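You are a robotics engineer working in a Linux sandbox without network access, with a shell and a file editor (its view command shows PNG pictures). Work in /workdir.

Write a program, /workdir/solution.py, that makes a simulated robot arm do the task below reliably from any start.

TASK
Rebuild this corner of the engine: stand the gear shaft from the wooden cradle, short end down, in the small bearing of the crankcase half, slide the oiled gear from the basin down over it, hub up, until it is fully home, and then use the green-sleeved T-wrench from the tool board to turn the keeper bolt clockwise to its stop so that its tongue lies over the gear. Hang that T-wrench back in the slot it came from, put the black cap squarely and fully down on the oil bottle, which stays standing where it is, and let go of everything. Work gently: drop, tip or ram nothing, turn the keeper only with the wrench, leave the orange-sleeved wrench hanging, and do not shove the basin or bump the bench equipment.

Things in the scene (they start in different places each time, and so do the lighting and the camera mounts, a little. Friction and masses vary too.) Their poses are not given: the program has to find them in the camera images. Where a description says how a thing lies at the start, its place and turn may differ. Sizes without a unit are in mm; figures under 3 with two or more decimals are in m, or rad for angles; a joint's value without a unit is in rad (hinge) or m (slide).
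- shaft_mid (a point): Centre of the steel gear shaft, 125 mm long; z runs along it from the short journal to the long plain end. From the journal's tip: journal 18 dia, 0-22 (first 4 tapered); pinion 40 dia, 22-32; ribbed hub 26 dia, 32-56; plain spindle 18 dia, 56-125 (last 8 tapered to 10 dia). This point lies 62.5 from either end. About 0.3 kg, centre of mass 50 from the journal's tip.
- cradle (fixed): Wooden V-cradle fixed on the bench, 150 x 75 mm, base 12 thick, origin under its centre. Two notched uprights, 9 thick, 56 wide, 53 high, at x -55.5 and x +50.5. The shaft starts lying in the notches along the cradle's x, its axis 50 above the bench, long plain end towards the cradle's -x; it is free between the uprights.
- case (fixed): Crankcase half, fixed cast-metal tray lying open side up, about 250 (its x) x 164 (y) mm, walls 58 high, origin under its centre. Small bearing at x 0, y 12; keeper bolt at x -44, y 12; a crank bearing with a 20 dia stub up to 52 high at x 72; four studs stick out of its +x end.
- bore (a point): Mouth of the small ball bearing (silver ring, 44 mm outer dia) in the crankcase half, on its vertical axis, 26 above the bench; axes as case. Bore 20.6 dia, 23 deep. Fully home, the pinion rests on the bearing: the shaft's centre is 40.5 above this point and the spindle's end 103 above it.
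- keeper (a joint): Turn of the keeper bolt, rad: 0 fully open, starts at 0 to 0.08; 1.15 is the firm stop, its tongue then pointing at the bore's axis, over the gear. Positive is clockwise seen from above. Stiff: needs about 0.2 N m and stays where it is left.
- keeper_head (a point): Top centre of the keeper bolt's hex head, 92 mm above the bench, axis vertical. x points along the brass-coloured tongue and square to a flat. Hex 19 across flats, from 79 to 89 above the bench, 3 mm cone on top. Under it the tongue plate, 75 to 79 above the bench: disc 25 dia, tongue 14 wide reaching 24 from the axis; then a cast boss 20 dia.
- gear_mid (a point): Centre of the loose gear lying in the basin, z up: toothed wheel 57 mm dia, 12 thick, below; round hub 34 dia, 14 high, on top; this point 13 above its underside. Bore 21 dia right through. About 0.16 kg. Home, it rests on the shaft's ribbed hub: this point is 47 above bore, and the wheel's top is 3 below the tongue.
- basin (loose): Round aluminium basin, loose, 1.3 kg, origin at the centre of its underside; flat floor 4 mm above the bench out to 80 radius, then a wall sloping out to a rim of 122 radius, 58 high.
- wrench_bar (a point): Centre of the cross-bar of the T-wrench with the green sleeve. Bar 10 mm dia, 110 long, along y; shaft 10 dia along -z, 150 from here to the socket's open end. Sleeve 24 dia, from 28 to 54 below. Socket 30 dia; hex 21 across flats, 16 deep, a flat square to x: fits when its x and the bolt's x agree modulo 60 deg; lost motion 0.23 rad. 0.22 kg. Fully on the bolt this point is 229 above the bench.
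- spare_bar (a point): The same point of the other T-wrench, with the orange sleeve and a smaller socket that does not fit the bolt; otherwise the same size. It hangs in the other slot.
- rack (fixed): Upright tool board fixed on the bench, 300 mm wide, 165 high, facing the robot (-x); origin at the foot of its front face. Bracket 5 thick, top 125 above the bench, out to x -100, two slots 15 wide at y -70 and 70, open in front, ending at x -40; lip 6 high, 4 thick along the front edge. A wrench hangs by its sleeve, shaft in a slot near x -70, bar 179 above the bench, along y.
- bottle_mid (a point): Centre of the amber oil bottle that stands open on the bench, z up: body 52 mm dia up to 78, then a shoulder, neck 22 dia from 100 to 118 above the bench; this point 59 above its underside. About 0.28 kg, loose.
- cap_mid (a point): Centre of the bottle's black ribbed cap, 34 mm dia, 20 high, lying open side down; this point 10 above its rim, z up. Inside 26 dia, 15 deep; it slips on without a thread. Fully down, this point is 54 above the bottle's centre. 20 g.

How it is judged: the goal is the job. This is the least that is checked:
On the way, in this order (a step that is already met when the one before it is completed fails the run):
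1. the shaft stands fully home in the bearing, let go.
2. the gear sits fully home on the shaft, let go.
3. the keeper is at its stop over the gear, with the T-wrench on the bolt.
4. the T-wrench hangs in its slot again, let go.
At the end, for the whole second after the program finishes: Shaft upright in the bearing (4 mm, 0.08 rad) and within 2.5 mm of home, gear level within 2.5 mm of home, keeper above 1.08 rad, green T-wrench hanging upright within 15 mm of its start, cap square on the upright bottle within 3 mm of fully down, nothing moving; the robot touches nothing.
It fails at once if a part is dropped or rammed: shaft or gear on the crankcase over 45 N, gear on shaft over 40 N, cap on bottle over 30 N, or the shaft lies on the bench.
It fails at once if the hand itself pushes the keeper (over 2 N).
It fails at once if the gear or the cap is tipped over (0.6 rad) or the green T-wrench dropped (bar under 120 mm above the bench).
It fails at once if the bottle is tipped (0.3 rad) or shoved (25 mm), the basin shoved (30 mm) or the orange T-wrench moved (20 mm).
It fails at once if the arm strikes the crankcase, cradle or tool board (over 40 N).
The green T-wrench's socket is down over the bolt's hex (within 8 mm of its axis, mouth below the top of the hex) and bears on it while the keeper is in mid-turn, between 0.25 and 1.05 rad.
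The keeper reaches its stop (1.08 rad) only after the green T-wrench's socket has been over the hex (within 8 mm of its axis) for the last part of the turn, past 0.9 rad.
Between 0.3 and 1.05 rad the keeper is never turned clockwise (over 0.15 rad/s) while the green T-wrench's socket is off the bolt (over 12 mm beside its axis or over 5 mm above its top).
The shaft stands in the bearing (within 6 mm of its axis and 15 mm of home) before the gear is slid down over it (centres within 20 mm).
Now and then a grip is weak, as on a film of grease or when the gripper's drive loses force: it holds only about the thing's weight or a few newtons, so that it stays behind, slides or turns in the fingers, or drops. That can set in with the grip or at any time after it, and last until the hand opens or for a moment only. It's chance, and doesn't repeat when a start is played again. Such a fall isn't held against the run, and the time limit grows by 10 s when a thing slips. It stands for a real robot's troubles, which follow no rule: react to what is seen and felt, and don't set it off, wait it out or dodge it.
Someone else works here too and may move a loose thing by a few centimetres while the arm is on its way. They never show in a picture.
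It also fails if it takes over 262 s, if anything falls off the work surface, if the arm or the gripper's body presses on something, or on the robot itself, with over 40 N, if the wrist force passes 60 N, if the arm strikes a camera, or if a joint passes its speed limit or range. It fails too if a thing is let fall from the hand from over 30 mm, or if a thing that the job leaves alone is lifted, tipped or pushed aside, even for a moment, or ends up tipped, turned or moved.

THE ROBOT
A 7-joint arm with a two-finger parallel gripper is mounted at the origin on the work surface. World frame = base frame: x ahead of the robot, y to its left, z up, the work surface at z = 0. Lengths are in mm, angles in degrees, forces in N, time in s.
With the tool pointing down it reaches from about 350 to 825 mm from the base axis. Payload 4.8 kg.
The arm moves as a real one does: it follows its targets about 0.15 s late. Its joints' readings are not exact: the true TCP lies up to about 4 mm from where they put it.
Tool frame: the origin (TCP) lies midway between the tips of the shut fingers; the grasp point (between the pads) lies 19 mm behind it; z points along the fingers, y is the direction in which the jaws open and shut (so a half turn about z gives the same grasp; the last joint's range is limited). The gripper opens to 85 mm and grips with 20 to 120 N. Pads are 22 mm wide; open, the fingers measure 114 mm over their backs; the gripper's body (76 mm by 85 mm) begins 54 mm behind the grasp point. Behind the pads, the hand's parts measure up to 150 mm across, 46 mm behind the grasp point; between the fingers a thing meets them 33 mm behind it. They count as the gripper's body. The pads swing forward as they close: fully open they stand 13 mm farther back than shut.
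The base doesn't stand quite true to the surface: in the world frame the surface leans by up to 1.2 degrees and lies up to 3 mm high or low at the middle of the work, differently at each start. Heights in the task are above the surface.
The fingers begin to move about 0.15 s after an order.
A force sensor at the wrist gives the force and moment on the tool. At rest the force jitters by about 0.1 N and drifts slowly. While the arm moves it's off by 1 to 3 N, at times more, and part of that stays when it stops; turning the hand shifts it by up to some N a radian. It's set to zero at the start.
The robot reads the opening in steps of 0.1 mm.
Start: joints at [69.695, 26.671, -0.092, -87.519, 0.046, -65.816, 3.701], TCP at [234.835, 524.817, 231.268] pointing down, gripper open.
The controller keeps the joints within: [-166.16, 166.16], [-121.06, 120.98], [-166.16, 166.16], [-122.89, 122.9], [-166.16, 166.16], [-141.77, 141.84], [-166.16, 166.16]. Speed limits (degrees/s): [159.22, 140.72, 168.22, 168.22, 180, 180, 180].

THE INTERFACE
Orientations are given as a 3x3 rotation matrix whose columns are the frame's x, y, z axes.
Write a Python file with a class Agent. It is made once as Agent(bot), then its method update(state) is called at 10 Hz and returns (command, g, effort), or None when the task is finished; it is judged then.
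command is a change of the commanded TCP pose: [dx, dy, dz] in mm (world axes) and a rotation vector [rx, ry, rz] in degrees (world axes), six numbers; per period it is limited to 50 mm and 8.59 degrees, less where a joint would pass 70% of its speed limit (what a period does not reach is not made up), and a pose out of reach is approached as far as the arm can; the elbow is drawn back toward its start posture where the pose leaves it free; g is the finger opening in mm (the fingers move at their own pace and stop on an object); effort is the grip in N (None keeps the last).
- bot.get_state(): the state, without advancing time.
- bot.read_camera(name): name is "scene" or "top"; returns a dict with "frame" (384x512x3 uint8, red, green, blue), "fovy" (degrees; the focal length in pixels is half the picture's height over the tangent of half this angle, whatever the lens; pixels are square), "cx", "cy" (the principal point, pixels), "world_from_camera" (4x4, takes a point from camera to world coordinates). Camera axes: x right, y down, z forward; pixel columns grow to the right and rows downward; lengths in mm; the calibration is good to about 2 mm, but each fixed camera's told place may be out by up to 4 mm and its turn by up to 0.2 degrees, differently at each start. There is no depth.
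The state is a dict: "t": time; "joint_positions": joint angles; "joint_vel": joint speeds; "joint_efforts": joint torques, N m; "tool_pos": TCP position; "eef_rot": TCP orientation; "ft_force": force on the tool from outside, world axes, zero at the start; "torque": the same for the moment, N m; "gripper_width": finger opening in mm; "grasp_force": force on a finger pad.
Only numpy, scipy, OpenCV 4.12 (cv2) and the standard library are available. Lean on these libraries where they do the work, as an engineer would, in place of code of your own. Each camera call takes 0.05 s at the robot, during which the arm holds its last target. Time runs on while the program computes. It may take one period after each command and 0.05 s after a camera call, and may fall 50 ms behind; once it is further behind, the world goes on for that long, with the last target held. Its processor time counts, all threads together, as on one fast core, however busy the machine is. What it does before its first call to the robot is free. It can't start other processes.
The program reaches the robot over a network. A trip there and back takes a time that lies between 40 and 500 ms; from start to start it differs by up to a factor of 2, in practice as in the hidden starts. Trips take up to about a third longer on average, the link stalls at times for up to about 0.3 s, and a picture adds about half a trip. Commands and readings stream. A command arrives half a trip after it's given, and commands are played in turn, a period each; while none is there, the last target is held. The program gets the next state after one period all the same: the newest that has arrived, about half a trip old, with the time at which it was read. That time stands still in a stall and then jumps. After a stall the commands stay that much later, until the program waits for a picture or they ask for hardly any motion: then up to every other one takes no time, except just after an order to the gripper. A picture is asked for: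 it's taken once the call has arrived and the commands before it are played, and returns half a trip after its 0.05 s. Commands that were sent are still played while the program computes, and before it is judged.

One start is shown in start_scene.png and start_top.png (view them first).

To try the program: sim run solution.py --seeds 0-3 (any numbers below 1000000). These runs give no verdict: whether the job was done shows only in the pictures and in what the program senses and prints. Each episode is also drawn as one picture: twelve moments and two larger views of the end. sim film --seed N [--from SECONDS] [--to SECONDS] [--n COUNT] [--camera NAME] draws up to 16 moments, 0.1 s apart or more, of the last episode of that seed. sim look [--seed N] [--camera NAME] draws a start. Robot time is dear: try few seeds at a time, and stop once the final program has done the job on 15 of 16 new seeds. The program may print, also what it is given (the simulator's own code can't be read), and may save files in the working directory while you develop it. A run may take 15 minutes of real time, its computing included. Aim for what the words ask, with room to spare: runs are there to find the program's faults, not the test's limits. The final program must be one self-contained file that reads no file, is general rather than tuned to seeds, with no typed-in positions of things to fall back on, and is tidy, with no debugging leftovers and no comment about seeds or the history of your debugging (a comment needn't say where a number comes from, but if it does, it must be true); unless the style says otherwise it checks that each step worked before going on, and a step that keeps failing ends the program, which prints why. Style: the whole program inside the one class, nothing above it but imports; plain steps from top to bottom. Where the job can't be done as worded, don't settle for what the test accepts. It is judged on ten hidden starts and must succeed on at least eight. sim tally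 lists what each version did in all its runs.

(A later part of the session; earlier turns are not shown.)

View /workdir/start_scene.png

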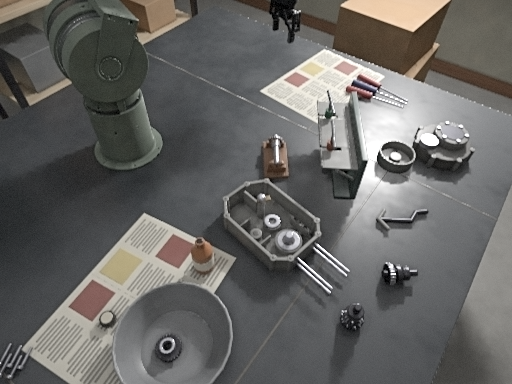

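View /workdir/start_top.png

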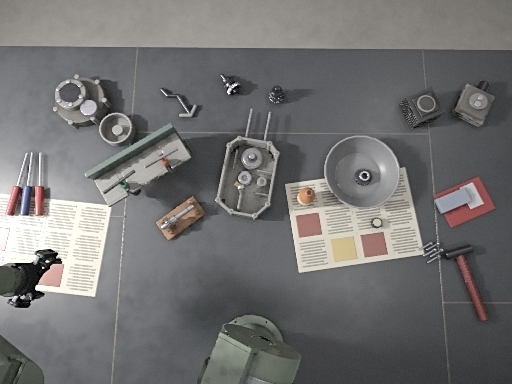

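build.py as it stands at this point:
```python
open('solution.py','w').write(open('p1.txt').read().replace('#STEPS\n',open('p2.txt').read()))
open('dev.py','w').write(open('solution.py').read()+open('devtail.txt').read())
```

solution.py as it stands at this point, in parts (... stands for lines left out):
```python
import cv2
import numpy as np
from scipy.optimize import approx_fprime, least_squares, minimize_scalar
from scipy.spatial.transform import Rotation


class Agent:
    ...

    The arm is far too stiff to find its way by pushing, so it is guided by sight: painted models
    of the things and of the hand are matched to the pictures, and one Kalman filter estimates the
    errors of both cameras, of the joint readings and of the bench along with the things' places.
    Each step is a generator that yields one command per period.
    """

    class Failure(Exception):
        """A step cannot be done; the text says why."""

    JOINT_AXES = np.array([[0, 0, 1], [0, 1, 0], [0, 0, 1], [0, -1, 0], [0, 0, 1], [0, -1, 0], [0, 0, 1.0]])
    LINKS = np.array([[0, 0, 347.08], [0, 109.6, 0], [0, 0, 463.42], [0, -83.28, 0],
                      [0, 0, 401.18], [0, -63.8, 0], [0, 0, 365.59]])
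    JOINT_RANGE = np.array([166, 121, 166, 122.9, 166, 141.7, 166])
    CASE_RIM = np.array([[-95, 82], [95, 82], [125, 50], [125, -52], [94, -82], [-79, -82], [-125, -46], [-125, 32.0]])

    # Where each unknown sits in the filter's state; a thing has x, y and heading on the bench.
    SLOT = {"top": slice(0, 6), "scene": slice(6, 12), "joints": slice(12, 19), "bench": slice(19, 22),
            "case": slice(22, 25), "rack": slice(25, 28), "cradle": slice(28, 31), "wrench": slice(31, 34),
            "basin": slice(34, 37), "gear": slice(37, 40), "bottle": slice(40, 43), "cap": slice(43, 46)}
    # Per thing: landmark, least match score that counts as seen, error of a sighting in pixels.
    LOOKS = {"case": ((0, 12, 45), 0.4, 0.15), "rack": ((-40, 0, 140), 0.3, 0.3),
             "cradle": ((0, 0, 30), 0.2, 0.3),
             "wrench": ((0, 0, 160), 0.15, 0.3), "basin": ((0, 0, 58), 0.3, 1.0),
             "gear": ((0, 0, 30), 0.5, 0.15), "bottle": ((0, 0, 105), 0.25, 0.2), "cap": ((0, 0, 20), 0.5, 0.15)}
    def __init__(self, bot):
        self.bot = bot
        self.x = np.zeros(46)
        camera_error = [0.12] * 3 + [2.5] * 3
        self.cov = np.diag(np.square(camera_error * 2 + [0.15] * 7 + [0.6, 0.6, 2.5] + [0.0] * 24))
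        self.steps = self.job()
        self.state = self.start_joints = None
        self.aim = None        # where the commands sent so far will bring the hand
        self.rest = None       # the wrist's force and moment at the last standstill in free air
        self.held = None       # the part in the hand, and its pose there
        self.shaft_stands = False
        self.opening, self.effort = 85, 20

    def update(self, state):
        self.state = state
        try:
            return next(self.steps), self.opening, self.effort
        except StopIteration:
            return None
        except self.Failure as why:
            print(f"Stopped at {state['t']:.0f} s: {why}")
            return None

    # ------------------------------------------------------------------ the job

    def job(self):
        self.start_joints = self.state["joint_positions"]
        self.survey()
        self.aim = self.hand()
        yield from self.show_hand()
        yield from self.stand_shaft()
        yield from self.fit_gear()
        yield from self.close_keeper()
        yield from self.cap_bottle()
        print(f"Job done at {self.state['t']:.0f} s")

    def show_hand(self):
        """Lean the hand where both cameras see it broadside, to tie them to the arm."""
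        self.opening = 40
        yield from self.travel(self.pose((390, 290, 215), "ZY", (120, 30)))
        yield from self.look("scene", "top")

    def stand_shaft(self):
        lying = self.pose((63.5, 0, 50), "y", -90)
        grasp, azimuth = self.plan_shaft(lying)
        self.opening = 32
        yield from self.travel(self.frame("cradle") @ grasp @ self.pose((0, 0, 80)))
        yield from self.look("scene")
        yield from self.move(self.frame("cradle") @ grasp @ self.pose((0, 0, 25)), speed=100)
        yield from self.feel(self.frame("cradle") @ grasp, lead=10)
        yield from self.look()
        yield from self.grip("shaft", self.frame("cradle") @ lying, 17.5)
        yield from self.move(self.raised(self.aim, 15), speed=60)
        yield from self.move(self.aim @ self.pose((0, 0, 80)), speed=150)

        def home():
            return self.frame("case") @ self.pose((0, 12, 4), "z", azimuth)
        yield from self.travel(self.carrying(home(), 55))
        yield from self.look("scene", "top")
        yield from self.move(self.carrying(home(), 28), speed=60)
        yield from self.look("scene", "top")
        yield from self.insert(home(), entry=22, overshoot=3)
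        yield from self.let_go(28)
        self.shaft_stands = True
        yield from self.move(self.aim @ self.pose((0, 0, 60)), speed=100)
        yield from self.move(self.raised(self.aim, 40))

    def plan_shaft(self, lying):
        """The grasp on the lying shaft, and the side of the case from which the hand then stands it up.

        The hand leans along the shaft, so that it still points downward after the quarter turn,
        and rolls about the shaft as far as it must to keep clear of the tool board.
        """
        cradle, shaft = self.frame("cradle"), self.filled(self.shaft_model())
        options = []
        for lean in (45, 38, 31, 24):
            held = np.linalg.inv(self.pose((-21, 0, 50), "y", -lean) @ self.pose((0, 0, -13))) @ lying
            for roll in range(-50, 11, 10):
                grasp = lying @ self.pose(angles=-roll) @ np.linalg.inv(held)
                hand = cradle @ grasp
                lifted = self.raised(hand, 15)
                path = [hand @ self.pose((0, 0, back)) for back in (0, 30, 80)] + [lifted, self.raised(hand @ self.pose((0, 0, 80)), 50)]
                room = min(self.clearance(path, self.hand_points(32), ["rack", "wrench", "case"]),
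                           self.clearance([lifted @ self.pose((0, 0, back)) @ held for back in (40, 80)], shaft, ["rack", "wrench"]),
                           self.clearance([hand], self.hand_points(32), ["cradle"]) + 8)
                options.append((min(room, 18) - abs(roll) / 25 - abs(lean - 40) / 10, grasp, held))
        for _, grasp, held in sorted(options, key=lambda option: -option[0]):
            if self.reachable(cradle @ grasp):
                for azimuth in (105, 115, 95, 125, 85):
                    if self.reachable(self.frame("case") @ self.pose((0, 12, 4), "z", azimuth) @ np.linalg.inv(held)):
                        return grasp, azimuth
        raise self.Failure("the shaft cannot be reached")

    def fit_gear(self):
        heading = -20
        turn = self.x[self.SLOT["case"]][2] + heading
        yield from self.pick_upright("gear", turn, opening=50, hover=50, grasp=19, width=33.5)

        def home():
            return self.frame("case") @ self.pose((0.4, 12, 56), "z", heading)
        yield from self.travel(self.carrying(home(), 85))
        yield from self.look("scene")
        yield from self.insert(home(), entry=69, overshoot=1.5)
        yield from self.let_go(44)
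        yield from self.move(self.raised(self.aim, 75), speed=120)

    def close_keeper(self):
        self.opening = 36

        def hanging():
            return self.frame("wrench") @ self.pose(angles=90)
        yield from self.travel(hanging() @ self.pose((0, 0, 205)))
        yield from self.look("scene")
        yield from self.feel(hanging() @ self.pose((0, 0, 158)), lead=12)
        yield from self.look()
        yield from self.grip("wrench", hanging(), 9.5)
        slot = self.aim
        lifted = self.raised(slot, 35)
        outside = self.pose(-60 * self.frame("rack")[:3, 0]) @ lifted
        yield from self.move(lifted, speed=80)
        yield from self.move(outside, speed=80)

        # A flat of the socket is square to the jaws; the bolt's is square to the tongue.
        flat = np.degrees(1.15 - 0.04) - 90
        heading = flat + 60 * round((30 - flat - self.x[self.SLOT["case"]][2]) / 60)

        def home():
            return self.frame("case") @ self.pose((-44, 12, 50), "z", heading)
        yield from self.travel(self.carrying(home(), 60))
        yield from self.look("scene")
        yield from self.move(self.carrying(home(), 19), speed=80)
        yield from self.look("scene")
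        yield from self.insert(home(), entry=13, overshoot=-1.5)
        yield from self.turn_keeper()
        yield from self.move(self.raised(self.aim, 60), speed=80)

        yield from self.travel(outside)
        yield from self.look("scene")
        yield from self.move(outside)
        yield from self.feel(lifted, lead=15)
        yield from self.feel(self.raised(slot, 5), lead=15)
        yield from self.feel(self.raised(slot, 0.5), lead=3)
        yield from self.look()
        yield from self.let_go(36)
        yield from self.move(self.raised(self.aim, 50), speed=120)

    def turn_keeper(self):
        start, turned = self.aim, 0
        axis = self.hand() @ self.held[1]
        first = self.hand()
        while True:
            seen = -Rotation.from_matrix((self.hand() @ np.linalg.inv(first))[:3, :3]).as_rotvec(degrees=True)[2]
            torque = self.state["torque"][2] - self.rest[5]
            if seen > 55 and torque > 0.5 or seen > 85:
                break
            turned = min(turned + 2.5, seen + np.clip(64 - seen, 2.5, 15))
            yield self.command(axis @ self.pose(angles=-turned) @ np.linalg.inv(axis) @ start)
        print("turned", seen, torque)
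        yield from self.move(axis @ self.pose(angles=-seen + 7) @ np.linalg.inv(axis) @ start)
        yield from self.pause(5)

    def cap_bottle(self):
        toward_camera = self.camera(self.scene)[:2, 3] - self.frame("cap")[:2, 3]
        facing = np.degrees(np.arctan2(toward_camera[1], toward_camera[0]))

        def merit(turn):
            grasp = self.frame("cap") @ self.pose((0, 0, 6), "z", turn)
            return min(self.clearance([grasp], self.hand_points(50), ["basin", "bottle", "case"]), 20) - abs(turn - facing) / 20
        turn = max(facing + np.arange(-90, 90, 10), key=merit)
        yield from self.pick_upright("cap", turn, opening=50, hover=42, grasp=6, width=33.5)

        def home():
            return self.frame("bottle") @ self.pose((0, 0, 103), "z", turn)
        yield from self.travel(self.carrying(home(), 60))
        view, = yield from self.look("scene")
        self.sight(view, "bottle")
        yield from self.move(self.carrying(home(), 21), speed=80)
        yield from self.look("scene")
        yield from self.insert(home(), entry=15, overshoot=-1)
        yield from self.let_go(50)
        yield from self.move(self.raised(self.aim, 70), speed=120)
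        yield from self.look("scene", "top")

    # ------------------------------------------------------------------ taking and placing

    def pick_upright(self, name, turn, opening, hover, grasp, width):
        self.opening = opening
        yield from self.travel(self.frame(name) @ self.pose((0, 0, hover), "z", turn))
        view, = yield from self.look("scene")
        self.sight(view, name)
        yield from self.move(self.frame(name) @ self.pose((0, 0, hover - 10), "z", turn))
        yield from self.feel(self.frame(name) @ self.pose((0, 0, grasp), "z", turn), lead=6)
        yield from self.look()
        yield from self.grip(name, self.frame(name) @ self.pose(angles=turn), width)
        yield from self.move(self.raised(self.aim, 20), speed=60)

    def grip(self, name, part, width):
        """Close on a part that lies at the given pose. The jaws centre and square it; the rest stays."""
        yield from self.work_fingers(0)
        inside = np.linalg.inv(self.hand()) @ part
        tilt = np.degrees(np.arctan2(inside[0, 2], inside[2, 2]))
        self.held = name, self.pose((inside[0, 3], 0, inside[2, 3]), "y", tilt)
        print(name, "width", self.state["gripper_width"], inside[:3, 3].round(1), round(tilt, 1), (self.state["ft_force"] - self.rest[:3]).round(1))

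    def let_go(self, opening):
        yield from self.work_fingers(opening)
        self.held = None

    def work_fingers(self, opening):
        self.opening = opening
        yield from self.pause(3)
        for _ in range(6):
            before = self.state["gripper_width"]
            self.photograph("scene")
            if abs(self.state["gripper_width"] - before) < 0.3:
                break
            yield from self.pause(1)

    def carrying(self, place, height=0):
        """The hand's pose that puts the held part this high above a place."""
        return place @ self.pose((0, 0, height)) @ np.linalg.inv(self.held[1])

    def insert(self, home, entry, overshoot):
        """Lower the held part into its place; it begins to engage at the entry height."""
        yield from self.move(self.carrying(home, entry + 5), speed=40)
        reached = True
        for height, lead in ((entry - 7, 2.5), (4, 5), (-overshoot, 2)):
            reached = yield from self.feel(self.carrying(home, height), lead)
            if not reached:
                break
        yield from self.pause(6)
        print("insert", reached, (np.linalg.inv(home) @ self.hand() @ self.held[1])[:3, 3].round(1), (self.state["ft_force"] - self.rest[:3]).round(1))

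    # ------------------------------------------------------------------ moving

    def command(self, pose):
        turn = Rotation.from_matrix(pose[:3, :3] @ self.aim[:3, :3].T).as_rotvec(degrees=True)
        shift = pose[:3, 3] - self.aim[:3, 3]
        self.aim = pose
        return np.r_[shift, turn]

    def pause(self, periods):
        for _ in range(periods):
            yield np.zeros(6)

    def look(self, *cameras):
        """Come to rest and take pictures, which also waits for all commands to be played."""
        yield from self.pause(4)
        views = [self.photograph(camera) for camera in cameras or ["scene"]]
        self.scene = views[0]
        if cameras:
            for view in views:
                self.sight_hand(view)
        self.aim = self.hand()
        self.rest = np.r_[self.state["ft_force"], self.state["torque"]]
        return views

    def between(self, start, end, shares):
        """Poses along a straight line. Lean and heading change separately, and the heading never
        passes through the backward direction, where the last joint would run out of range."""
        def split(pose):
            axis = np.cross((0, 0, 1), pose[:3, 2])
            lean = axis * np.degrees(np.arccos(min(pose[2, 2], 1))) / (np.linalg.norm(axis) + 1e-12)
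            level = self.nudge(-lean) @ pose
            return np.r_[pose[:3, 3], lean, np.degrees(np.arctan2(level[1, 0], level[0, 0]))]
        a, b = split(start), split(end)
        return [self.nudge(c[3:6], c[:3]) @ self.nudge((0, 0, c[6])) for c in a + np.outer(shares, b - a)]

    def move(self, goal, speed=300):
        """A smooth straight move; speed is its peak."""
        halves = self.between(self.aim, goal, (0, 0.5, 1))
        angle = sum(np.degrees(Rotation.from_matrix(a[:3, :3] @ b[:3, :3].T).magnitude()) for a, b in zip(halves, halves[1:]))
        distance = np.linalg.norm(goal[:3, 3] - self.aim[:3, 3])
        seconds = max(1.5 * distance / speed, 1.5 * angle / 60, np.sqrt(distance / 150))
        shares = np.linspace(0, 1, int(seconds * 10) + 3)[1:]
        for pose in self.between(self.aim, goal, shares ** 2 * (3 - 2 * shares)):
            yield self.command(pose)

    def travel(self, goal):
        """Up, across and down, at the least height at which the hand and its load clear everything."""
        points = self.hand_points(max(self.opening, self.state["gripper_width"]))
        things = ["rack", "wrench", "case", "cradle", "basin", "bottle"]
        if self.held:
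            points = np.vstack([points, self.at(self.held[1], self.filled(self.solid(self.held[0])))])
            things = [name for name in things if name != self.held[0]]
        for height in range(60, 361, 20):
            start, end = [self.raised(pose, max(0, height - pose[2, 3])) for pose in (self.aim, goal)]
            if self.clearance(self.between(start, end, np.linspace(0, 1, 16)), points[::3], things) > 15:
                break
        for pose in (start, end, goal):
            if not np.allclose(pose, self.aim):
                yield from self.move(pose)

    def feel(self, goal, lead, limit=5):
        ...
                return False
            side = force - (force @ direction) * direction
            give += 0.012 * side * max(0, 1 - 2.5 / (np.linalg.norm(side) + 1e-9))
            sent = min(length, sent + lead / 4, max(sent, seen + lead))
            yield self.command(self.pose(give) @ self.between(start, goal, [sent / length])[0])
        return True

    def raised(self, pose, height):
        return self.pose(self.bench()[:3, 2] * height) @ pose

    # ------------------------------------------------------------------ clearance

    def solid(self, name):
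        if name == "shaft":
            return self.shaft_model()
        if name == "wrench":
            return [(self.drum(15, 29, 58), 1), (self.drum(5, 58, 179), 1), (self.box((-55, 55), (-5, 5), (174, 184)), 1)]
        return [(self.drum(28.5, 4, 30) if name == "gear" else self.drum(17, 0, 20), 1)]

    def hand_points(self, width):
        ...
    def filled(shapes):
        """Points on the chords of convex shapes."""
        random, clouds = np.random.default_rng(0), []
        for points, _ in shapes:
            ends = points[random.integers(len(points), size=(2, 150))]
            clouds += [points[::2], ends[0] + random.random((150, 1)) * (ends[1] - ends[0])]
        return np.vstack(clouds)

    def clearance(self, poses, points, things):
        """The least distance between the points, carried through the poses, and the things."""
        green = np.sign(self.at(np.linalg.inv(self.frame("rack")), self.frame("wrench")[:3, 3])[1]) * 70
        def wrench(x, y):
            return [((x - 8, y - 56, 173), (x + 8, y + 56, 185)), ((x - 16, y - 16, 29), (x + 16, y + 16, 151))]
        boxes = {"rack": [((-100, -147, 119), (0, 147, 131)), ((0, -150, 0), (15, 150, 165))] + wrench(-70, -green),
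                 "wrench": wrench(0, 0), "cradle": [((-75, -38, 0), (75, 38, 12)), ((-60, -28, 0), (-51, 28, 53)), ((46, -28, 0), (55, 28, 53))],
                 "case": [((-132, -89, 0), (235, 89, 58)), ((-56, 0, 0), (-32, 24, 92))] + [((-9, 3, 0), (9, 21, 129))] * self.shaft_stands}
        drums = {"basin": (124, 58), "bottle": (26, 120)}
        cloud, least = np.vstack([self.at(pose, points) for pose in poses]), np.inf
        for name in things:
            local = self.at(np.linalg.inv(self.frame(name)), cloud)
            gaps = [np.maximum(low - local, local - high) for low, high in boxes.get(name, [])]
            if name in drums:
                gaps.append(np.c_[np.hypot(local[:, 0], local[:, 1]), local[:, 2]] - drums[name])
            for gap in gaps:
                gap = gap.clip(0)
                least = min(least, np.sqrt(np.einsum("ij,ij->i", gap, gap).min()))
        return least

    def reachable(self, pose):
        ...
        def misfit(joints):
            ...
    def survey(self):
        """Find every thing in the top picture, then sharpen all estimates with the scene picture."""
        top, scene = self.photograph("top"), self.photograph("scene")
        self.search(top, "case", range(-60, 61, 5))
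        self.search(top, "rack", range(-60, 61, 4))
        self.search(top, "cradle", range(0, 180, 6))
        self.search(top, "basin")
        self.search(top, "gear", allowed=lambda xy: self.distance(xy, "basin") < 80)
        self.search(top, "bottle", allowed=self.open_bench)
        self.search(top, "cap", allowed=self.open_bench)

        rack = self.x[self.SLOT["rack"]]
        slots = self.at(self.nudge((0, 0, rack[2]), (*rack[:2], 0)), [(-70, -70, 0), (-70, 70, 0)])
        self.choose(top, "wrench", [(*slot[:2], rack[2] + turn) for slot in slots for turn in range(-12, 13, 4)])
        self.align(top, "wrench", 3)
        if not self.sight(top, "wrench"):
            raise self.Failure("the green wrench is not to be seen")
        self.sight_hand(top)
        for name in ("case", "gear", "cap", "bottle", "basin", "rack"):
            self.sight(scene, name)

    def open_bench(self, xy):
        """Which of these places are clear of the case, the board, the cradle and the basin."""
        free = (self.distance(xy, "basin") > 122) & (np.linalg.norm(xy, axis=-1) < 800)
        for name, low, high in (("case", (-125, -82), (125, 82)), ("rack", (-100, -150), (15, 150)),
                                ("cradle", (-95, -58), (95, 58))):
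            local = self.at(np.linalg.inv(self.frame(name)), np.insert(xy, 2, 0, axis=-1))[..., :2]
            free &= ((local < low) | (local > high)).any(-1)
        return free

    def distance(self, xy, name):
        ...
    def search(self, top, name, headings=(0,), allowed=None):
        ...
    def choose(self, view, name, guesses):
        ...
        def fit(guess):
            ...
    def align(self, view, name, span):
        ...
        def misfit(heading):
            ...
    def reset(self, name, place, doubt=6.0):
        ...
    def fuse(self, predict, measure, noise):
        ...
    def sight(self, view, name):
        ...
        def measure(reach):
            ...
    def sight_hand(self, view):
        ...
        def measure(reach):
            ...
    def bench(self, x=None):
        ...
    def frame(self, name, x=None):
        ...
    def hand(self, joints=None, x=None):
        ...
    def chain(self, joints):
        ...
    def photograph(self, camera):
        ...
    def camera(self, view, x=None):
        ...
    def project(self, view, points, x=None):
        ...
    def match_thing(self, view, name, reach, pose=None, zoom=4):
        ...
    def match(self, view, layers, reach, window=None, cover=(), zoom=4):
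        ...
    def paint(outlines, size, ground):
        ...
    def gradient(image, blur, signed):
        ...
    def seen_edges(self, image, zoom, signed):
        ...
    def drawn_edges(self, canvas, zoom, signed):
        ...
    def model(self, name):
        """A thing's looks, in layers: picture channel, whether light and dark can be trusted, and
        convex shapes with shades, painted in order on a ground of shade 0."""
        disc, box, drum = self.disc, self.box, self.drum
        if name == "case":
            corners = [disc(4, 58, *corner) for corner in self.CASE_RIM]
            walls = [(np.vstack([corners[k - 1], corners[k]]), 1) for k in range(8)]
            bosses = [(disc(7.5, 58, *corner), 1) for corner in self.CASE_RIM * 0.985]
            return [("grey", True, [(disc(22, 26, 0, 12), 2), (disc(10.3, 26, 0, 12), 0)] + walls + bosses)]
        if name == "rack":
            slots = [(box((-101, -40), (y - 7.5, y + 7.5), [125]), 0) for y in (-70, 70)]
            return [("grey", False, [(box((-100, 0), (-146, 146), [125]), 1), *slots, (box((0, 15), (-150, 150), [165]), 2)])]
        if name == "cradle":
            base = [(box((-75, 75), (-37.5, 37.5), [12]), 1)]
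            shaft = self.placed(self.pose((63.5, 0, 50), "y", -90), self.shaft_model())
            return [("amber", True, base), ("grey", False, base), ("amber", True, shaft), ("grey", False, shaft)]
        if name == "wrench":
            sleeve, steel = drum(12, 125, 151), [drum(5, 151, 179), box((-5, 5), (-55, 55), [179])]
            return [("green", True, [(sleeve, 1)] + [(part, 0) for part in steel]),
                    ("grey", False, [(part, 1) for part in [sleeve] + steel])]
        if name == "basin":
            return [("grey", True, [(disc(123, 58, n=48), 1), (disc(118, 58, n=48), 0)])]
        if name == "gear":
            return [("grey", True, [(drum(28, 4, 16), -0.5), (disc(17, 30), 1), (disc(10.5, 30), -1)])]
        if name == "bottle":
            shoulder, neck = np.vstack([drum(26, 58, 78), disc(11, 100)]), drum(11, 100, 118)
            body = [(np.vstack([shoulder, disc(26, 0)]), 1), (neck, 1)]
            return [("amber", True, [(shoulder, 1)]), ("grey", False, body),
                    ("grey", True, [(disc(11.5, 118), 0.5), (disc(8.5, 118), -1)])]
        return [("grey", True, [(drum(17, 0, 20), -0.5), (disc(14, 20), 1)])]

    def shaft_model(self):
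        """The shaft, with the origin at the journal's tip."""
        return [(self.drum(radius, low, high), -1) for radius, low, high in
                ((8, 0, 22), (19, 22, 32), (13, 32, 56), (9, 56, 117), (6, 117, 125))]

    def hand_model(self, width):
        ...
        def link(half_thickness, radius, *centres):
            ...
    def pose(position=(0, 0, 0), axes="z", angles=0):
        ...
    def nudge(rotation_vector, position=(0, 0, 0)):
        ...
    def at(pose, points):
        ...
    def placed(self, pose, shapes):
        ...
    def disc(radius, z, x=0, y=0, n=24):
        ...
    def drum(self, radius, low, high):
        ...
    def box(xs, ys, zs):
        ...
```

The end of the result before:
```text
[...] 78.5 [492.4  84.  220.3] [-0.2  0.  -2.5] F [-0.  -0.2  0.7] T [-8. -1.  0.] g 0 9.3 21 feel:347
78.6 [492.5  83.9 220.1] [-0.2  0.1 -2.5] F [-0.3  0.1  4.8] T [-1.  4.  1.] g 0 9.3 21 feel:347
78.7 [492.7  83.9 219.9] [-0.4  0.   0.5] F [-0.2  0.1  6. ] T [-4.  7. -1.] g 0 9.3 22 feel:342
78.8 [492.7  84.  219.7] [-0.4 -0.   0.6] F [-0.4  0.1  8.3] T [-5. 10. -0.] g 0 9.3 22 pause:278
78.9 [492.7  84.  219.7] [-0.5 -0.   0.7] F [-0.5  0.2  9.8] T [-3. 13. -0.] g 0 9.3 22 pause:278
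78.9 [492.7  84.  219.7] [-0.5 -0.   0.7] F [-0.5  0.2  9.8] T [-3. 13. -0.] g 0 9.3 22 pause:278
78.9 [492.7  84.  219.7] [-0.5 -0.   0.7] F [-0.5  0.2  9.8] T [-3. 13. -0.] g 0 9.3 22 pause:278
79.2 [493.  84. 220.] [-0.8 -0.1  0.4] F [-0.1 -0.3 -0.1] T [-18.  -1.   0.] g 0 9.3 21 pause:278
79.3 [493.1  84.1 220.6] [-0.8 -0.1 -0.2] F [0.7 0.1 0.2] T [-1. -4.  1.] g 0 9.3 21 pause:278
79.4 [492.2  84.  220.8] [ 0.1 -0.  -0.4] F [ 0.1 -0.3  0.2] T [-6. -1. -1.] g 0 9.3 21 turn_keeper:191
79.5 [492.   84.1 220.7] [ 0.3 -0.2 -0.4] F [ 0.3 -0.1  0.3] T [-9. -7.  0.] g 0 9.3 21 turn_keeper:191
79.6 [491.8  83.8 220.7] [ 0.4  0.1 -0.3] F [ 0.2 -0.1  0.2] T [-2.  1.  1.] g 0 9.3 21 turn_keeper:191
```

```bash
cd /workdir; python3 - <<'E'
s=open('p1.txt').read()
s=s.replace('''    class Failure(Exception):
        """A step cannot be done; the text says why."""
''','''    class Failure(Exception):
        """The job cannot go on; the text says why."""

    class Mishap(Exception):
        """A step went wrong, but is worth another try."""
''')
s=s.replace("[-125, 32.0]])","[-125, 32]]) - (0.4, 0)")
s=s.replace("import cv2","from collections import deque\n\nimport cv2")
s=s.replace('''        self.shaft_stands = False
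''','''        self.shaft_stands = False
        self.held_width = 0
        self.scene = None      # the latest scene picture
        self.loads = deque(maxlen=8)
''')
s=s.replace("rack[2] + turn) for slot","rack[2] + 90 + turn) for slot").replace("box((-5, 5), (-55, 55), [179])","box((-55, 55), (-5, 5), [179])")
s=s.replace('''    def open_bench(''','''    def refind(self, view, name):
        """Look for a loose thing around its last known place; False if it is not seen there."""
        landmark, least, _ = self.LOOKS[name]
        shift, score = self.match_thing(view, name, 36, zoom=2)
        if score > least and np.linalg.norm(shift) > 1.5 and score > 1.3 * self.match_thing(view, name, 1, zoom=2)[1]:
            point = self.at(self.frame(name), landmark)
            slope = approx_fprime(np.zeros(2), lambda step: self.project(view, point + (*step, 0)), 0.01)
            self.reset(name, self.x[self.SLOT[name]] + (*np.linalg.solve(slope, shift), 0))
            print(f"The {name} has moved")
        return self.sight(view, name)

    def open_bench(''')
s=s.replace('''    def shaft_model(self):''','''    def held_model(self, name):
        """The looks of a part in the hand."""
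        if name == "shaft":
            return [("grey", True, [(self.disc(6, 125), 1)]), ("grey", False, self.shaft_model())]
        if name == "wrench":
            return [("grey", False, self.solid(name)), self.model(name)[0]]
        return self.model(name)

    def shaft_model(self):''')
open('p1.txt','w').write(s)

s=open('p2.txt').read()
def rep(a,b,new):
    global s
    i=s.index(a);j=s.index(b,i);s=s[:i]+new+s[j:]
rep('    def job(','    def show_hand','''    def job(self):
        self.start_joints = self.state["joint_positions"]
        self.survey()
        self.aim = self.hand()
        yield from self.show_hand()
        for step in (self.stand_shaft, self.fit_gear, self.close_keeper, self.cap_bottle):
            for _ in range(3):
                try:
                    yield from step()
                    break
                except self.Mishap as why:
                    print(f"At {self.state['t']:.0f} s: {why}")
                    self.held = None
                    yield from self.look("scene", "top")
                    raise self.Failure("mishap")
            else:
                raise self.Failure(f"{step.__name__} keeps failing")
        print(f"Job done at {self.state['t']:.0f} s")

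''')
rep('    def stand_shaft','    def plan_shaft','''    def stand_shaft(self):
        lying = self.pose((63.5, 0, 50), "y", -90)
        grasp, azimuth = self.plan_shaft(lying)
        self.opening = 32
        yield from self.travel(self.frame("cradle") @ grasp @ self.pose((0, 0, 80)))
        yield from self.look("scene")
        yield from self.move(self.frame("cradle") @ grasp @ self.pose((0, 0, 25)), speed=100)
        yield from self.approach(self.frame("cradle") @ grasp)
        yield from self.grip("shaft", self.frame("cradle") @ lying, 18)
        yield from self.move(self.raised(self.aim, 15), speed=60)
        yield from self.move(self.aim @ self.pose((0, 0, 80)), speed=150)

        home = self.pose((0, 12, 4), "z", azimuth)
        yield from self.travel(self.carrying(self.frame("case") @ home, 55))
        self.inspect((yield from self.look("scene", "top")))
        yield from self.insert(self.frame("case") @ home, tip=0, entry=22, stop=-3, hollow=False)
        yield from self.let_go(28)
        self.shaft_stands = True
        yield from self.move(self.aim @ self.pose((0, 0, 60)), speed=100)
        yield from self.move(self.raised(self.aim, 40))
        yield from self.look("scene", "top")

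''')
rep('    def fit_gear','    # ------------------------------------------------------------------ moving','''    def fit_gear(self):
        # The jaws lie across the case, away from the keeper.
        home = self.pose((0.4, 12, 56), "z", -20)
        yield from self.pick_upright("gear", [self.x[self.SLOT["case"]][2] - 20], top=30, grasp=20)
        yield from self.travel(self.carrying(self.frame("case") @ home, 85))
        self.inspect((yield from self.look("scene")))
        yield from self.insert(self.frame("case") @ home, tip=4, entry=69, stop=1.5)
        yield from self.let_go(44)
        yield from self.move(self.raised(self.aim, 75), speed=120)
        yield from self.look("scene")

    def close_keeper(self):
        self.opening = 36
        yield from self.travel(self.frame("wrench") @ self.pose((0, 0, 205)))
        yield from self.look("scene")
        yield from self.approach(self.frame("wrench") @ self.pose((0, 0, 158)))
        yield from self.grip("wrench", self.frame("wrench"), 10)
        slot = self.hand() @ self.held[1]
        outward = -60 * self.frame("rack")[:3, 0]
        yield from self.move(self.raised(self.aim, 35), speed=80)
        yield from self.move(self.pose(outward) @ self.aim, speed=80)
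        self.inspect((yield from self.look("scene")))

        # One flat of the socket lies along the bar, and one of the bolt across the tongue.
        flat = np.degrees(1.15 - 0.04) - 90
        home = self.pose((-44, 12, 50), "z", flat + 60 * round((30 - flat - self.x[self.SLOT["case"]][2]) / 60))
        yield from self.travel(self.carrying(self.frame("case") @ home, 60))
        self.inspect((yield from self.look("scene")))
        yield from self.insert(self.frame("case") @ home, tip=29, entry=11, stop=2)
        yield from self.turn_keeper()
        yield from self.move(self.raised(self.aim, 60), speed=60)

        yield from self.travel(self.carrying(self.pose(outward) @ slot, 35))
        self.inspect((yield from self.look("scene")))
        yield from self.move(self.carrying(self.pose(outward) @ slot, 35))
        if not (yield from self.feel(-outward, 20)):
            raise self.Failure("the wrench does not go into its slot")
        yield from self.move(self.carrying(slot, 8), speed=40)
        yield from self.feel(-10 * self.bench()[:3, 2], 3)
        yield from self.let_go(36)
        yield from self.move(self.raised(self.aim, 50), speed=120)
        view, _ = yield from self.look("scene", "top")

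    def turn_keeper(self):
        """Turn clockwise until the torque rises at the stop, then ease back to free the socket."""
        axis, first = self.hand() @ self.held[1], self.hand()
        start, give = np.linalg.inv(axis) @ self.aim, np.zeros(3)
        sent, speed, running = 0, 0, []
        while True:
            turned = -Rotation.from_matrix((self.hand() @ np.linalg.inv(first))[:3, :3]).as_rotvec(degrees=True)[2]
            torque = self.state["torque"][2] - self.rest[5]
            if 20 < turned < 50:
                running.append(torque)
            if torque > (np.median(running) + 0.2 if turned > 50 else 0.7) or turned > 90:
                break
            speed = min(speed + 0.2, 1.6 if sent < 60 else 0.5)
            sent = min(sent + speed, turned + 1.5 + 7 * speed)
            give += self.give_way(self.state["ft_force"] - self.rest[:3])
            yield self.command(self.pose(give) @ axis @ self.pose(angles=-sent) @ start)
        print("turned", round(turned, 1), round(torque, 2), np.round(np.median(running), 2), give.round(1))
        yield from self.move(self.pose(give) @ axis @ self.pose(angles=8 - turned) @ start)
        yield from self.pause(5)

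    def cap_bottle(self):
        # The scene camera sees between the fingers best when the jaws lie across its view.
        toward_camera = self.camera(self.scene)[:2, 3] - self.frame("cap")[:2, 3]
        facing = np.degrees(np.arctan2(toward_camera[1], toward_camera[0]))
        turns = sorted(facing + np.arange(-80, 91, 10), key=lambda turn: abs(turn - facing))
        turn = yield from self.pick_upright("cap", turns, top=20, grasp=6)
        home = self.pose((0, 0, 103), "z", turn)
        for height in (75, 40):
            yield from self.travel(self.carrying(self.frame("bottle") @ home, height))
            view, = yield from self.look("scene")
            self.refind(view, "bottle")
        self.inspect([view])
        yield from self.insert(self.frame("bottle") @ home, tip=0, entry=15, stop=1)
        yield from self.let_go(50)
        yield from self.move(self.raised(self.aim, 70), speed=120)
        yield from self.look("scene")

    # ------------------------------------------------------------------ taking and placing

    def pick_upright(self, name, turns, top, grasp):
        """Take the gear or the cap from above, at the first of the headings that leaves room for the hand."""
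        def room(turn):
            hand = self.frame(name) @ self.pose((0, 0, grasp), "z", turn)
            return min(18, self.clearance([hand], self.hand_points(50), ["bottle", "case"] + ["basin"] * (name == "cap")))
        self.opening = 50
        for height in (140, top + 18):
            for _ in range(3):
                before, turn = self.frame(name), max(turns, key=room)
                yield from self.travel(before @ self.pose((0, 0, height), "z", turn))
                view, = yield from self.look("scene")
                for thing in (name, "basin", "bottle")[:3 if height == 140 else 1]:
                    self.refind(view, thing)
                if self.distance(before[:2, 3], name) < 4:
                    break
        yield from self.move(self.frame(name) @ self.pose((0, 0, top + 8), "z", turn), speed=60)
        yield from self.approach(self.frame(name) @ self.pose((0, 0, grasp), "z", turn))
        yield from self.grip(name, self.frame(name) @ self.pose(angles=turn), 34)
        yield from self.move(self.raised(self.aim, 20), speed=60)
        return turn

    def approach(self, grasp):
        """Bring the open fingers around a part."""
        if not (yield from self.feel(grasp[:3, 3] - self.aim[:3, 3], 12)):
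            raise self.Mishap("the open fingers met something")
        yield from self.look()

    def grip(self, name, part, width):
        """Close on a part that lies at the given pose. The jaws centre and square it; the rest stays."""
        self.opening = width + 5
        yield from self.pause(3)
        # The pads swing forward as they squeeze, so the hand draws back as much.
        self.opening = 0
        yield from self.move(self.aim @ self.pose((0, 0, 1)))
        yield from self.work_fingers(0)
        if abs(self.state["gripper_width"] - width + 1) > 2.5:
            raise self.Mishap(f"the fingers missed the {name}")
        inside = np.linalg.inv(self.hand()) @ part
        tilt = np.degrees(np.arctan2(inside[0, 2], inside[2, 2]))
        self.held, self.held_width = (name, self.pose((inside[0, 3], 0, inside[2, 3]), "y", tilt)), self.state["gripper_width"]
        print(name, "width", round(self.held_width, 1), round(self.state["grasp_force"]), inside[:3, 3].round(1), round(tilt, 1), (self.state["ft_force"] - self.rest[:3]).round(1))

    def let_go(self, opening):
        self.held = None
        yield from self.work_fingers(opening)

    def work_fingers(self, opening):
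        """Give the fingers an order and wait until they have stopped."""
        self.opening = opening
        yield from self.pause(3)
        for _ in range(6):
            before = self.state["gripper_width"]
            self.photograph("scene")
            if abs(self.state["gripper_width"] - before) < 0.3:
                break
            yield from self.pause(1)

    def inspect(self, views):
        name, inside = self.held
        for view in views:
            pose = self.hand(view["joints"]) @ inside
            print("  inspect", name, view["camera"], [(s.round(2).tolist(), round(c, 2)) for s, c in [self.match(view, [(ch, sg, self.placed(pose, sh)) for ch, sg, sh in self.held_model(name)], 3)]])

    def carrying(self, place, height=0):
        """The hand's pose that puts the held part this high above a place."""
        return place @ self.pose((0, 0, height)) @ np.linalg.inv(self.held[1])

    def insert(self, home, tip, entry, stop, hollow=True):
        """Lower the held part from the height where it engages to the height where it is let go.

        If it lands on an edge, the wrist's moment tells on which side of its tip; a hollow part
        is then moved toward that side and a solid one away from it.
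        """
        def height():
            return (np.linalg.inv(home) @ self.hand() @ self.held[1])[2, 3]
        up = home[:3, 2]
        yield from self.move(self.carrying(home, entry + 6), speed=60)
        yield from self.look()
        yield from self.move(self.carrying(home, entry + 4))
        for _ in range(9):
            for low, speed in ((entry - 5, 2.5), (4, 10), (stop, 2.5)):
                drop = (np.linalg.inv(home) @ self.aim @ self.held[1])[2, 3] - low
                free = drop <= 0 or (yield from self.feel(-drop * up, speed))
                if not free:
                    break
            before = np.mean(list(self.loads)[:5], 0)
            pressed = np.zeros(6)
            for _ in range(7):
                load = self.loads[-1] - before
                pressed += load * max(0, load[:3] @ up - 2)
                yield from self.pause(1)
            print("insert", free, (np.linalg.inv(home) @ self.hand() @ self.held[1])[:3, 3].round(1), (self.state["ft_force"] - self.rest[:3]).round(1))
            if height() < 4.5:
                return
            lever = self.at(self.hand() @ self.held[1], (0, 0, tip)) - self.at(self.hand(), (0, 0, self.SENSOR))
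            moment = 1000 * pressed[3:] - np.cross(lever, pressed[:3])
            side = np.cross(up, moment) * (1 if hollow else -1)
            sideways = pressed[:3] - (pressed[:3] @ up) * up
            print("   contact", (side / (pressed[:3] @ up + 1e-9)).round(1), (sideways / (pressed[:3] @ up + 1e-9)).round(2))
            if np.linalg.norm(sideways) > 0.4 * pressed[:3] @ up:
                side = sideways
            yield from self.move(self.raised(self.aim, 2.5))
            yield from self.move(self.pose(1.1 * side / (np.linalg.norm(side) + 1e-9)) @ self.aim)
            yield from self.pause(4)
        raise self.Failure(f"the {self.held[0]} does not go into its place")

''')
rep('    def feel(','    def raised','''    def feel(self, way, speed, limit=4):
        """Creep along a straight way; False if something is in it.

        Force readings come late, so the command never runs far ahead of where the hand was last
        seen, which bounds the overrun. The path gives way to sideways force, and what the joints'
        friction leaves undone sideways is made up.
        """
        start, length = self.aim, np.linalg.norm(way)
        direction = way / length
        across = np.eye(3) - np.outer(direction, direction)
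        sent, give = 0, np.zeros(3)
        while sent < length:
            moved = self.hand()[:3, 3] - start[:3, 3]
            force = self.state["ft_force"] - self.rest[:3]
            if -force @ direction > limit:
                yield self.command(self.pose((moved @ direction - 0.7 - sent) * direction) @ self.aim)
                return False
            sent = min(length, sent + speed / 10, max(sent, moved @ direction + 1.2 + 0.6 * speed))
            step = self.give_way(across @ force)
            give += step
            trim = np.zeros(3) if step.any() else 0.05 * np.clip(across @ (give - moved), -1.5, 1.5)
            yield self.command(self.pose(give + sent * direction) @ start) + (*trim, 0, 0, 0)
        return True

    @staticmethod
    def give_way(force):
        """How far to yield to a force in one period."""
        return 0.012 * force * max(0, 1 - 2.5 / (np.linalg.norm(force) + 1e-9))

''')
s=s.replace('''        self.state = state
        try:''','''        self.state = state
        self.loads.append(np.r_[state["ft_force"], state["torque"]])
        try:''')
s=s.replace('''    def command(self, pose):
''','''    def command(self, pose):
        if self.held and self.state["gripper_width"] < self.held_width - 4:
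            raise self.Mishap(f"the {self.held[0]} slipped out of the fingers")
''')
s=s.replace("return [(self.drum(15, 29, 58), 1), (self.drum(5, 58, 179), 1), (self.box((-55, 55), (-5, 5), (174, 184)), 1)]",
"bar = self.at(self.pose((0, 0, 179), \"y\", 90), self.drum(5, -55, 55))\n            return [(self.drum(15, 29, 56), 1), (self.drum(5, 56, 179), 1), (self.drum(12, 125, 151), 1), (bar, 1)]")
s=s.replace('"wrench": wrench(0, 0),','"wrench": [((-56, -8, 173), (56, 8, 185)), ((-16, -16, 29), (16, 16, 151))],\n                ')
s=s.replace('drums = {"basin": (124, 58), "bottle": (26, 120)}','drums = {"basin": (124 + slack, 58), "bottle": (26 + slack, 120)}').replace("def clearance(self, poses, points, things):","def clearance(self, poses, points, things, slack=0):")
s=s.replace("points[::3], things) > 15","points[::3], things, slack) > 15").replace('''        for height in range(60, 361, 20):''','''        # Loose things may have been moved since they were last seen from afar.
        slack = 50 if np.linalg.norm(goal[:2, 3] - self.aim[:2, 3]) > 20 else 0
        for height in range(0, 361, 20):''')
s=s.replace('''        if self.held:
            points = np.vstack''','''        if np.linalg.norm(goal[:2, 3] - self.aim[:2, 3]) < 6:
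            things = []
        if self.held:
            points = np.vstack''')
open('p2.txt','w').write(s)
s=open('p1.txt').read()
s=s.replace("    JOINT_RANGE =","    SENSOR = 180  # how far the force sensor lies behind the TCP\n    JOINT_RANGE =")
open('p1.txt','w').write(s)
E
sed -i "s/^VERB = 1/VERB = 0/" devtail.txt; python3 build.py; time sim run dev.py --seeds 0,13,8,5
```

```text
seed 0: ran (152.86 s, 1.68 s of it while the program computed)
  peaks (forces smoothed over 0.04 s; joint_speed as a share of its limit): {'wrist_N': 19.26, 'joint_speed': 0.45}
  printed:
    tag 29037
    shaft width 17.2 22 [ 66.6  -0.2 -39.3] -52.0 [-2.3 -4.5  1.8]
      inspect shaft scene [([-1.14, 0.02], 0.45)]
      inspect shaft top [([0.09, 0.01], 0.52)]
    insert False [-1.   0.1  0.5] [-2.  -1.1 12.7]
    gear width 31.9 22 [ -0.4  -0.  -22.2] 0.1 [ 0.1 -0.1 -1.8]
      inspect gear scene [([0.22, -0.43], 0.65)]
    insert True [-0.3 -0.3  1.4] [ 0.   0.4 -0.4]
    wrench width 9.4 20 [  -1.2    1.4 -158.5] 0.4 [ 0.   0.2 -2.2]
      inspect wrench scene [([0.27, -1.54], 0.43)]
      inspect wrench scene [([-0.41, -1.84], 0.19)]
    insert True [ 0.6 -0.1  3.8] [ 0.3 -0.1  0.1]
    turned 90.1 0.15 0.1 [ 0.1 -0.3 -0. ]
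      inspect wrench scene [([-0.08, -1.71], 0.42)]
       see cap scene [0.2  0.11] 0.35 False
    cap width 33.4 6 [ 0.1  0.1 -7.4] -0.0 [-0.   0.3 -0.6]
      inspect cap scene [([0.39, -0.45], 0.71)]
    insert True [ 0.2 -0.   2.4] [0.  0.1 0. ]
    Job done at 151 s
seed 13: ran (152.73 s, 2.18 s of it while the program computed)
  peaks (forces smoothed over 0.04 s; joint_speed as a share of its limit): {'wrist_N': 13.27, 'joint_speed': 0.69}; upsets: ['cap was moved 32 mm at 18.5 s']
  printed:
    tag 32301
    shaft width 17.2 19 [ 77.1  -0.5 -21.5] -65.9 [-3.7 -2.6  0.6]
      inspect shaft scene [([-0.18, 0.84], 0.63)]
      inspect shaft top [([0.13, -0.04], 0.56)]
    insert False [-0.4  0.4  0.5] [-1.   1.4  4.9]
       see bottle scene [ 0.78 -0.03] 0.08 False
    gear width 33.3 20 [ -1.    0.  -23.4] 0.3 [-0.1 -0.1 -2. ]
      inspect gear scene [([0.59, -0.04], 0.63)]
    insert True [-0.4 -0.2  1.7] [-1.3 -1.5  0.8]
    wrench width 9.3 20 [  -0.7    0.9 -158.5] 0.3 [ 0.1  0.  -2.7]
      inspect wrench scene [([0.28, -1.26], 0.3)]
      inspect wrench scene [([0.27, -0.87], 0.29)]
    insert True [ 0.1 -0.1  3.2] [ 0.2 -0.   0.1]
    turned 90.0 0.03 0.08 [0. 0. 0.]
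      inspect wrench scene [([0.06, -1.45], 0.25)]
    The cap has moved
       see bottle scene [-0.05 -0.35] 0.07 False
       see bottle scene [ 0.06 -0.28] 0.07 False
    cap width 32.7 20 [-0.9  0.1 -8.3] 0.2 [ 0.2 -0.  -0.1]
      inspect cap scene [([0.32, -0.52], 0.76)]
    insert True [0.1 0.2 2.2] [-0.1 -0.   0.1]
    Job done at 151 s
seed 8: ran (166.47 s, 1.64 s of it while the program computed)
  peaks (forces smoothed over 0.04 s; joint_speed as a share of its limit): {'wrist_N': 23.05, 'joint_speed': 0.52}; upsets: ['cap was moved 16 mm at 47.2 s']
  printed:
    tag 31467
    shaft width 17.4 15 [ 66.2  -0.5 -38.8] -51.9 [-4.7 -0.1  0.7]
      inspect shaft scene [([0.59, -2.27], 0.48)]
      inspect shaft top [([0.46, -0.18], 0.42)]
    insert False [ 0.2 -0.5 18.1] [-0.3  1.9 -1.1]
       contact [ 0. -0. -0.] [0. 0. 0.]
    insert False [-0.   0.4 18.1] [ 1.2  2.9 -1.5]
       contact [-10.6  24.3   0.2] [0.   0.48 0.  ]
    insert False [-1.4 -0.3  1.2] [ 1.2  7.4 11. ]
    gear width 31.9 21 [ -0.2  -0.  -22. ] 0.1 [-0.2 -0.  -2.3]
      inspect gear scene [([0.93, -1.05], 0.49)]
    insert True [-0.3 -0.2  2.1] [-0.2 -1.8  0.9]
    wrench width 9.3 20 [  -0.8    1.  -158.5] 0.2 [ 0.   0.3 -2.4]
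      inspect wrench scene [([0.06, -1.01], 0.38)]
      inspect wrench scene [([0.51, -1.18], 0.31)]
    insert False [ 0.2 -0.   9.7] [-0.1 -0.  -0.3]
       contact [-2.4 -8.7  0. ] [-0.05  0.06  0.  ]
    insert True [-0.5 -0.8  3.1] [-0.1 -0.1  0. ]
    turned 90.1 0.01 0.21 [0.2 0.7 1. ]
      inspect wrench scene [([-0.07, -1.37], 0.37)]
    The cap has moved
    cap width 32.5 20 [-0.   0.3 -7.6] 0.0 [ 0.1 -0.3 -0.5]
      inspect cap scene [([0.77, -1.39], 0.52)]
    insert True [-0.1  0.6  2.5] [-0.1 -0.2  0.4]
    Job done at 165 s
seed 5: ran (156.62 s, 1.97 s of it while the program computed)
  peaks (forces smoothed over 0.04 s; joint_speed as a share of its limit): {'wrist_N': 21.99, 'joint_speed': 0.68}
  printed:
    tag 28429
    shaft width 17.2 20 [ 72.9  -1.2 -30.9] -59.0 [-1.2 -1.1 -2.3]
      inspect shaft scene [([0.13, 0.67], 0.58)]
      inspect shaft top [([-0.38, -0.24], 0.46)]
    insert False [-0.4 -0.4  0.6] [-2.2 -0.9 13.2]
       see basin scene [ 0.17 -0.22] 0.29 False
       see bottle scene [0.18 0.03] 0.09 False
    gear width 33.1 20 [ -1.1   0.  -22.8] 0.2 [ 0.2  0.4 -1.3]
      inspect gear scene [([0.56, 0.04], 0.67)]
    insert True [-0.7  0.4  1.7] [-1.2 -1.8  1.4]
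    wrench width 9.3 20 [  -0.7    0.2 -158.4] 0.2 [-0.1  0.1 -2. ]
      inspect wrench scene [([0.44, 0.23], 0.25)]
      inspect wrench scene [([0.98, -1.64], 0.3)]
    insert True [-0.3  0.1  3.1] [0.4 0.  0.1]
    turned 90.1 0.09 0.07 [ 0.  -0.1  0. ]
      inspect wrench scene [([0.64, -1.23], 0.26)]
    cap width 33.4 20 [-0.7  0.6 -8.5] 0.1 [-0.2  0.  -0.5]
      inspect cap scene [([0.93, -0.48], 0.59)]
    insert True [-0.1  0.1  2. ] [-0.6 -0.2  0.3]
    Job done at 155 s
seed 0 drawn, picture: /workdir/pics/film_27_0.png
seed 5 drawn, picture: /workdir/pics/film_27_5.png
seed 8 drawn, picture: /workdir/pics/film_27_8.png
seed 13 drawn, picture: /workdir/pics/film_27_13.png
4 run

real	8m10.518s
user	0m0.070s
sys	0m0.017s
```

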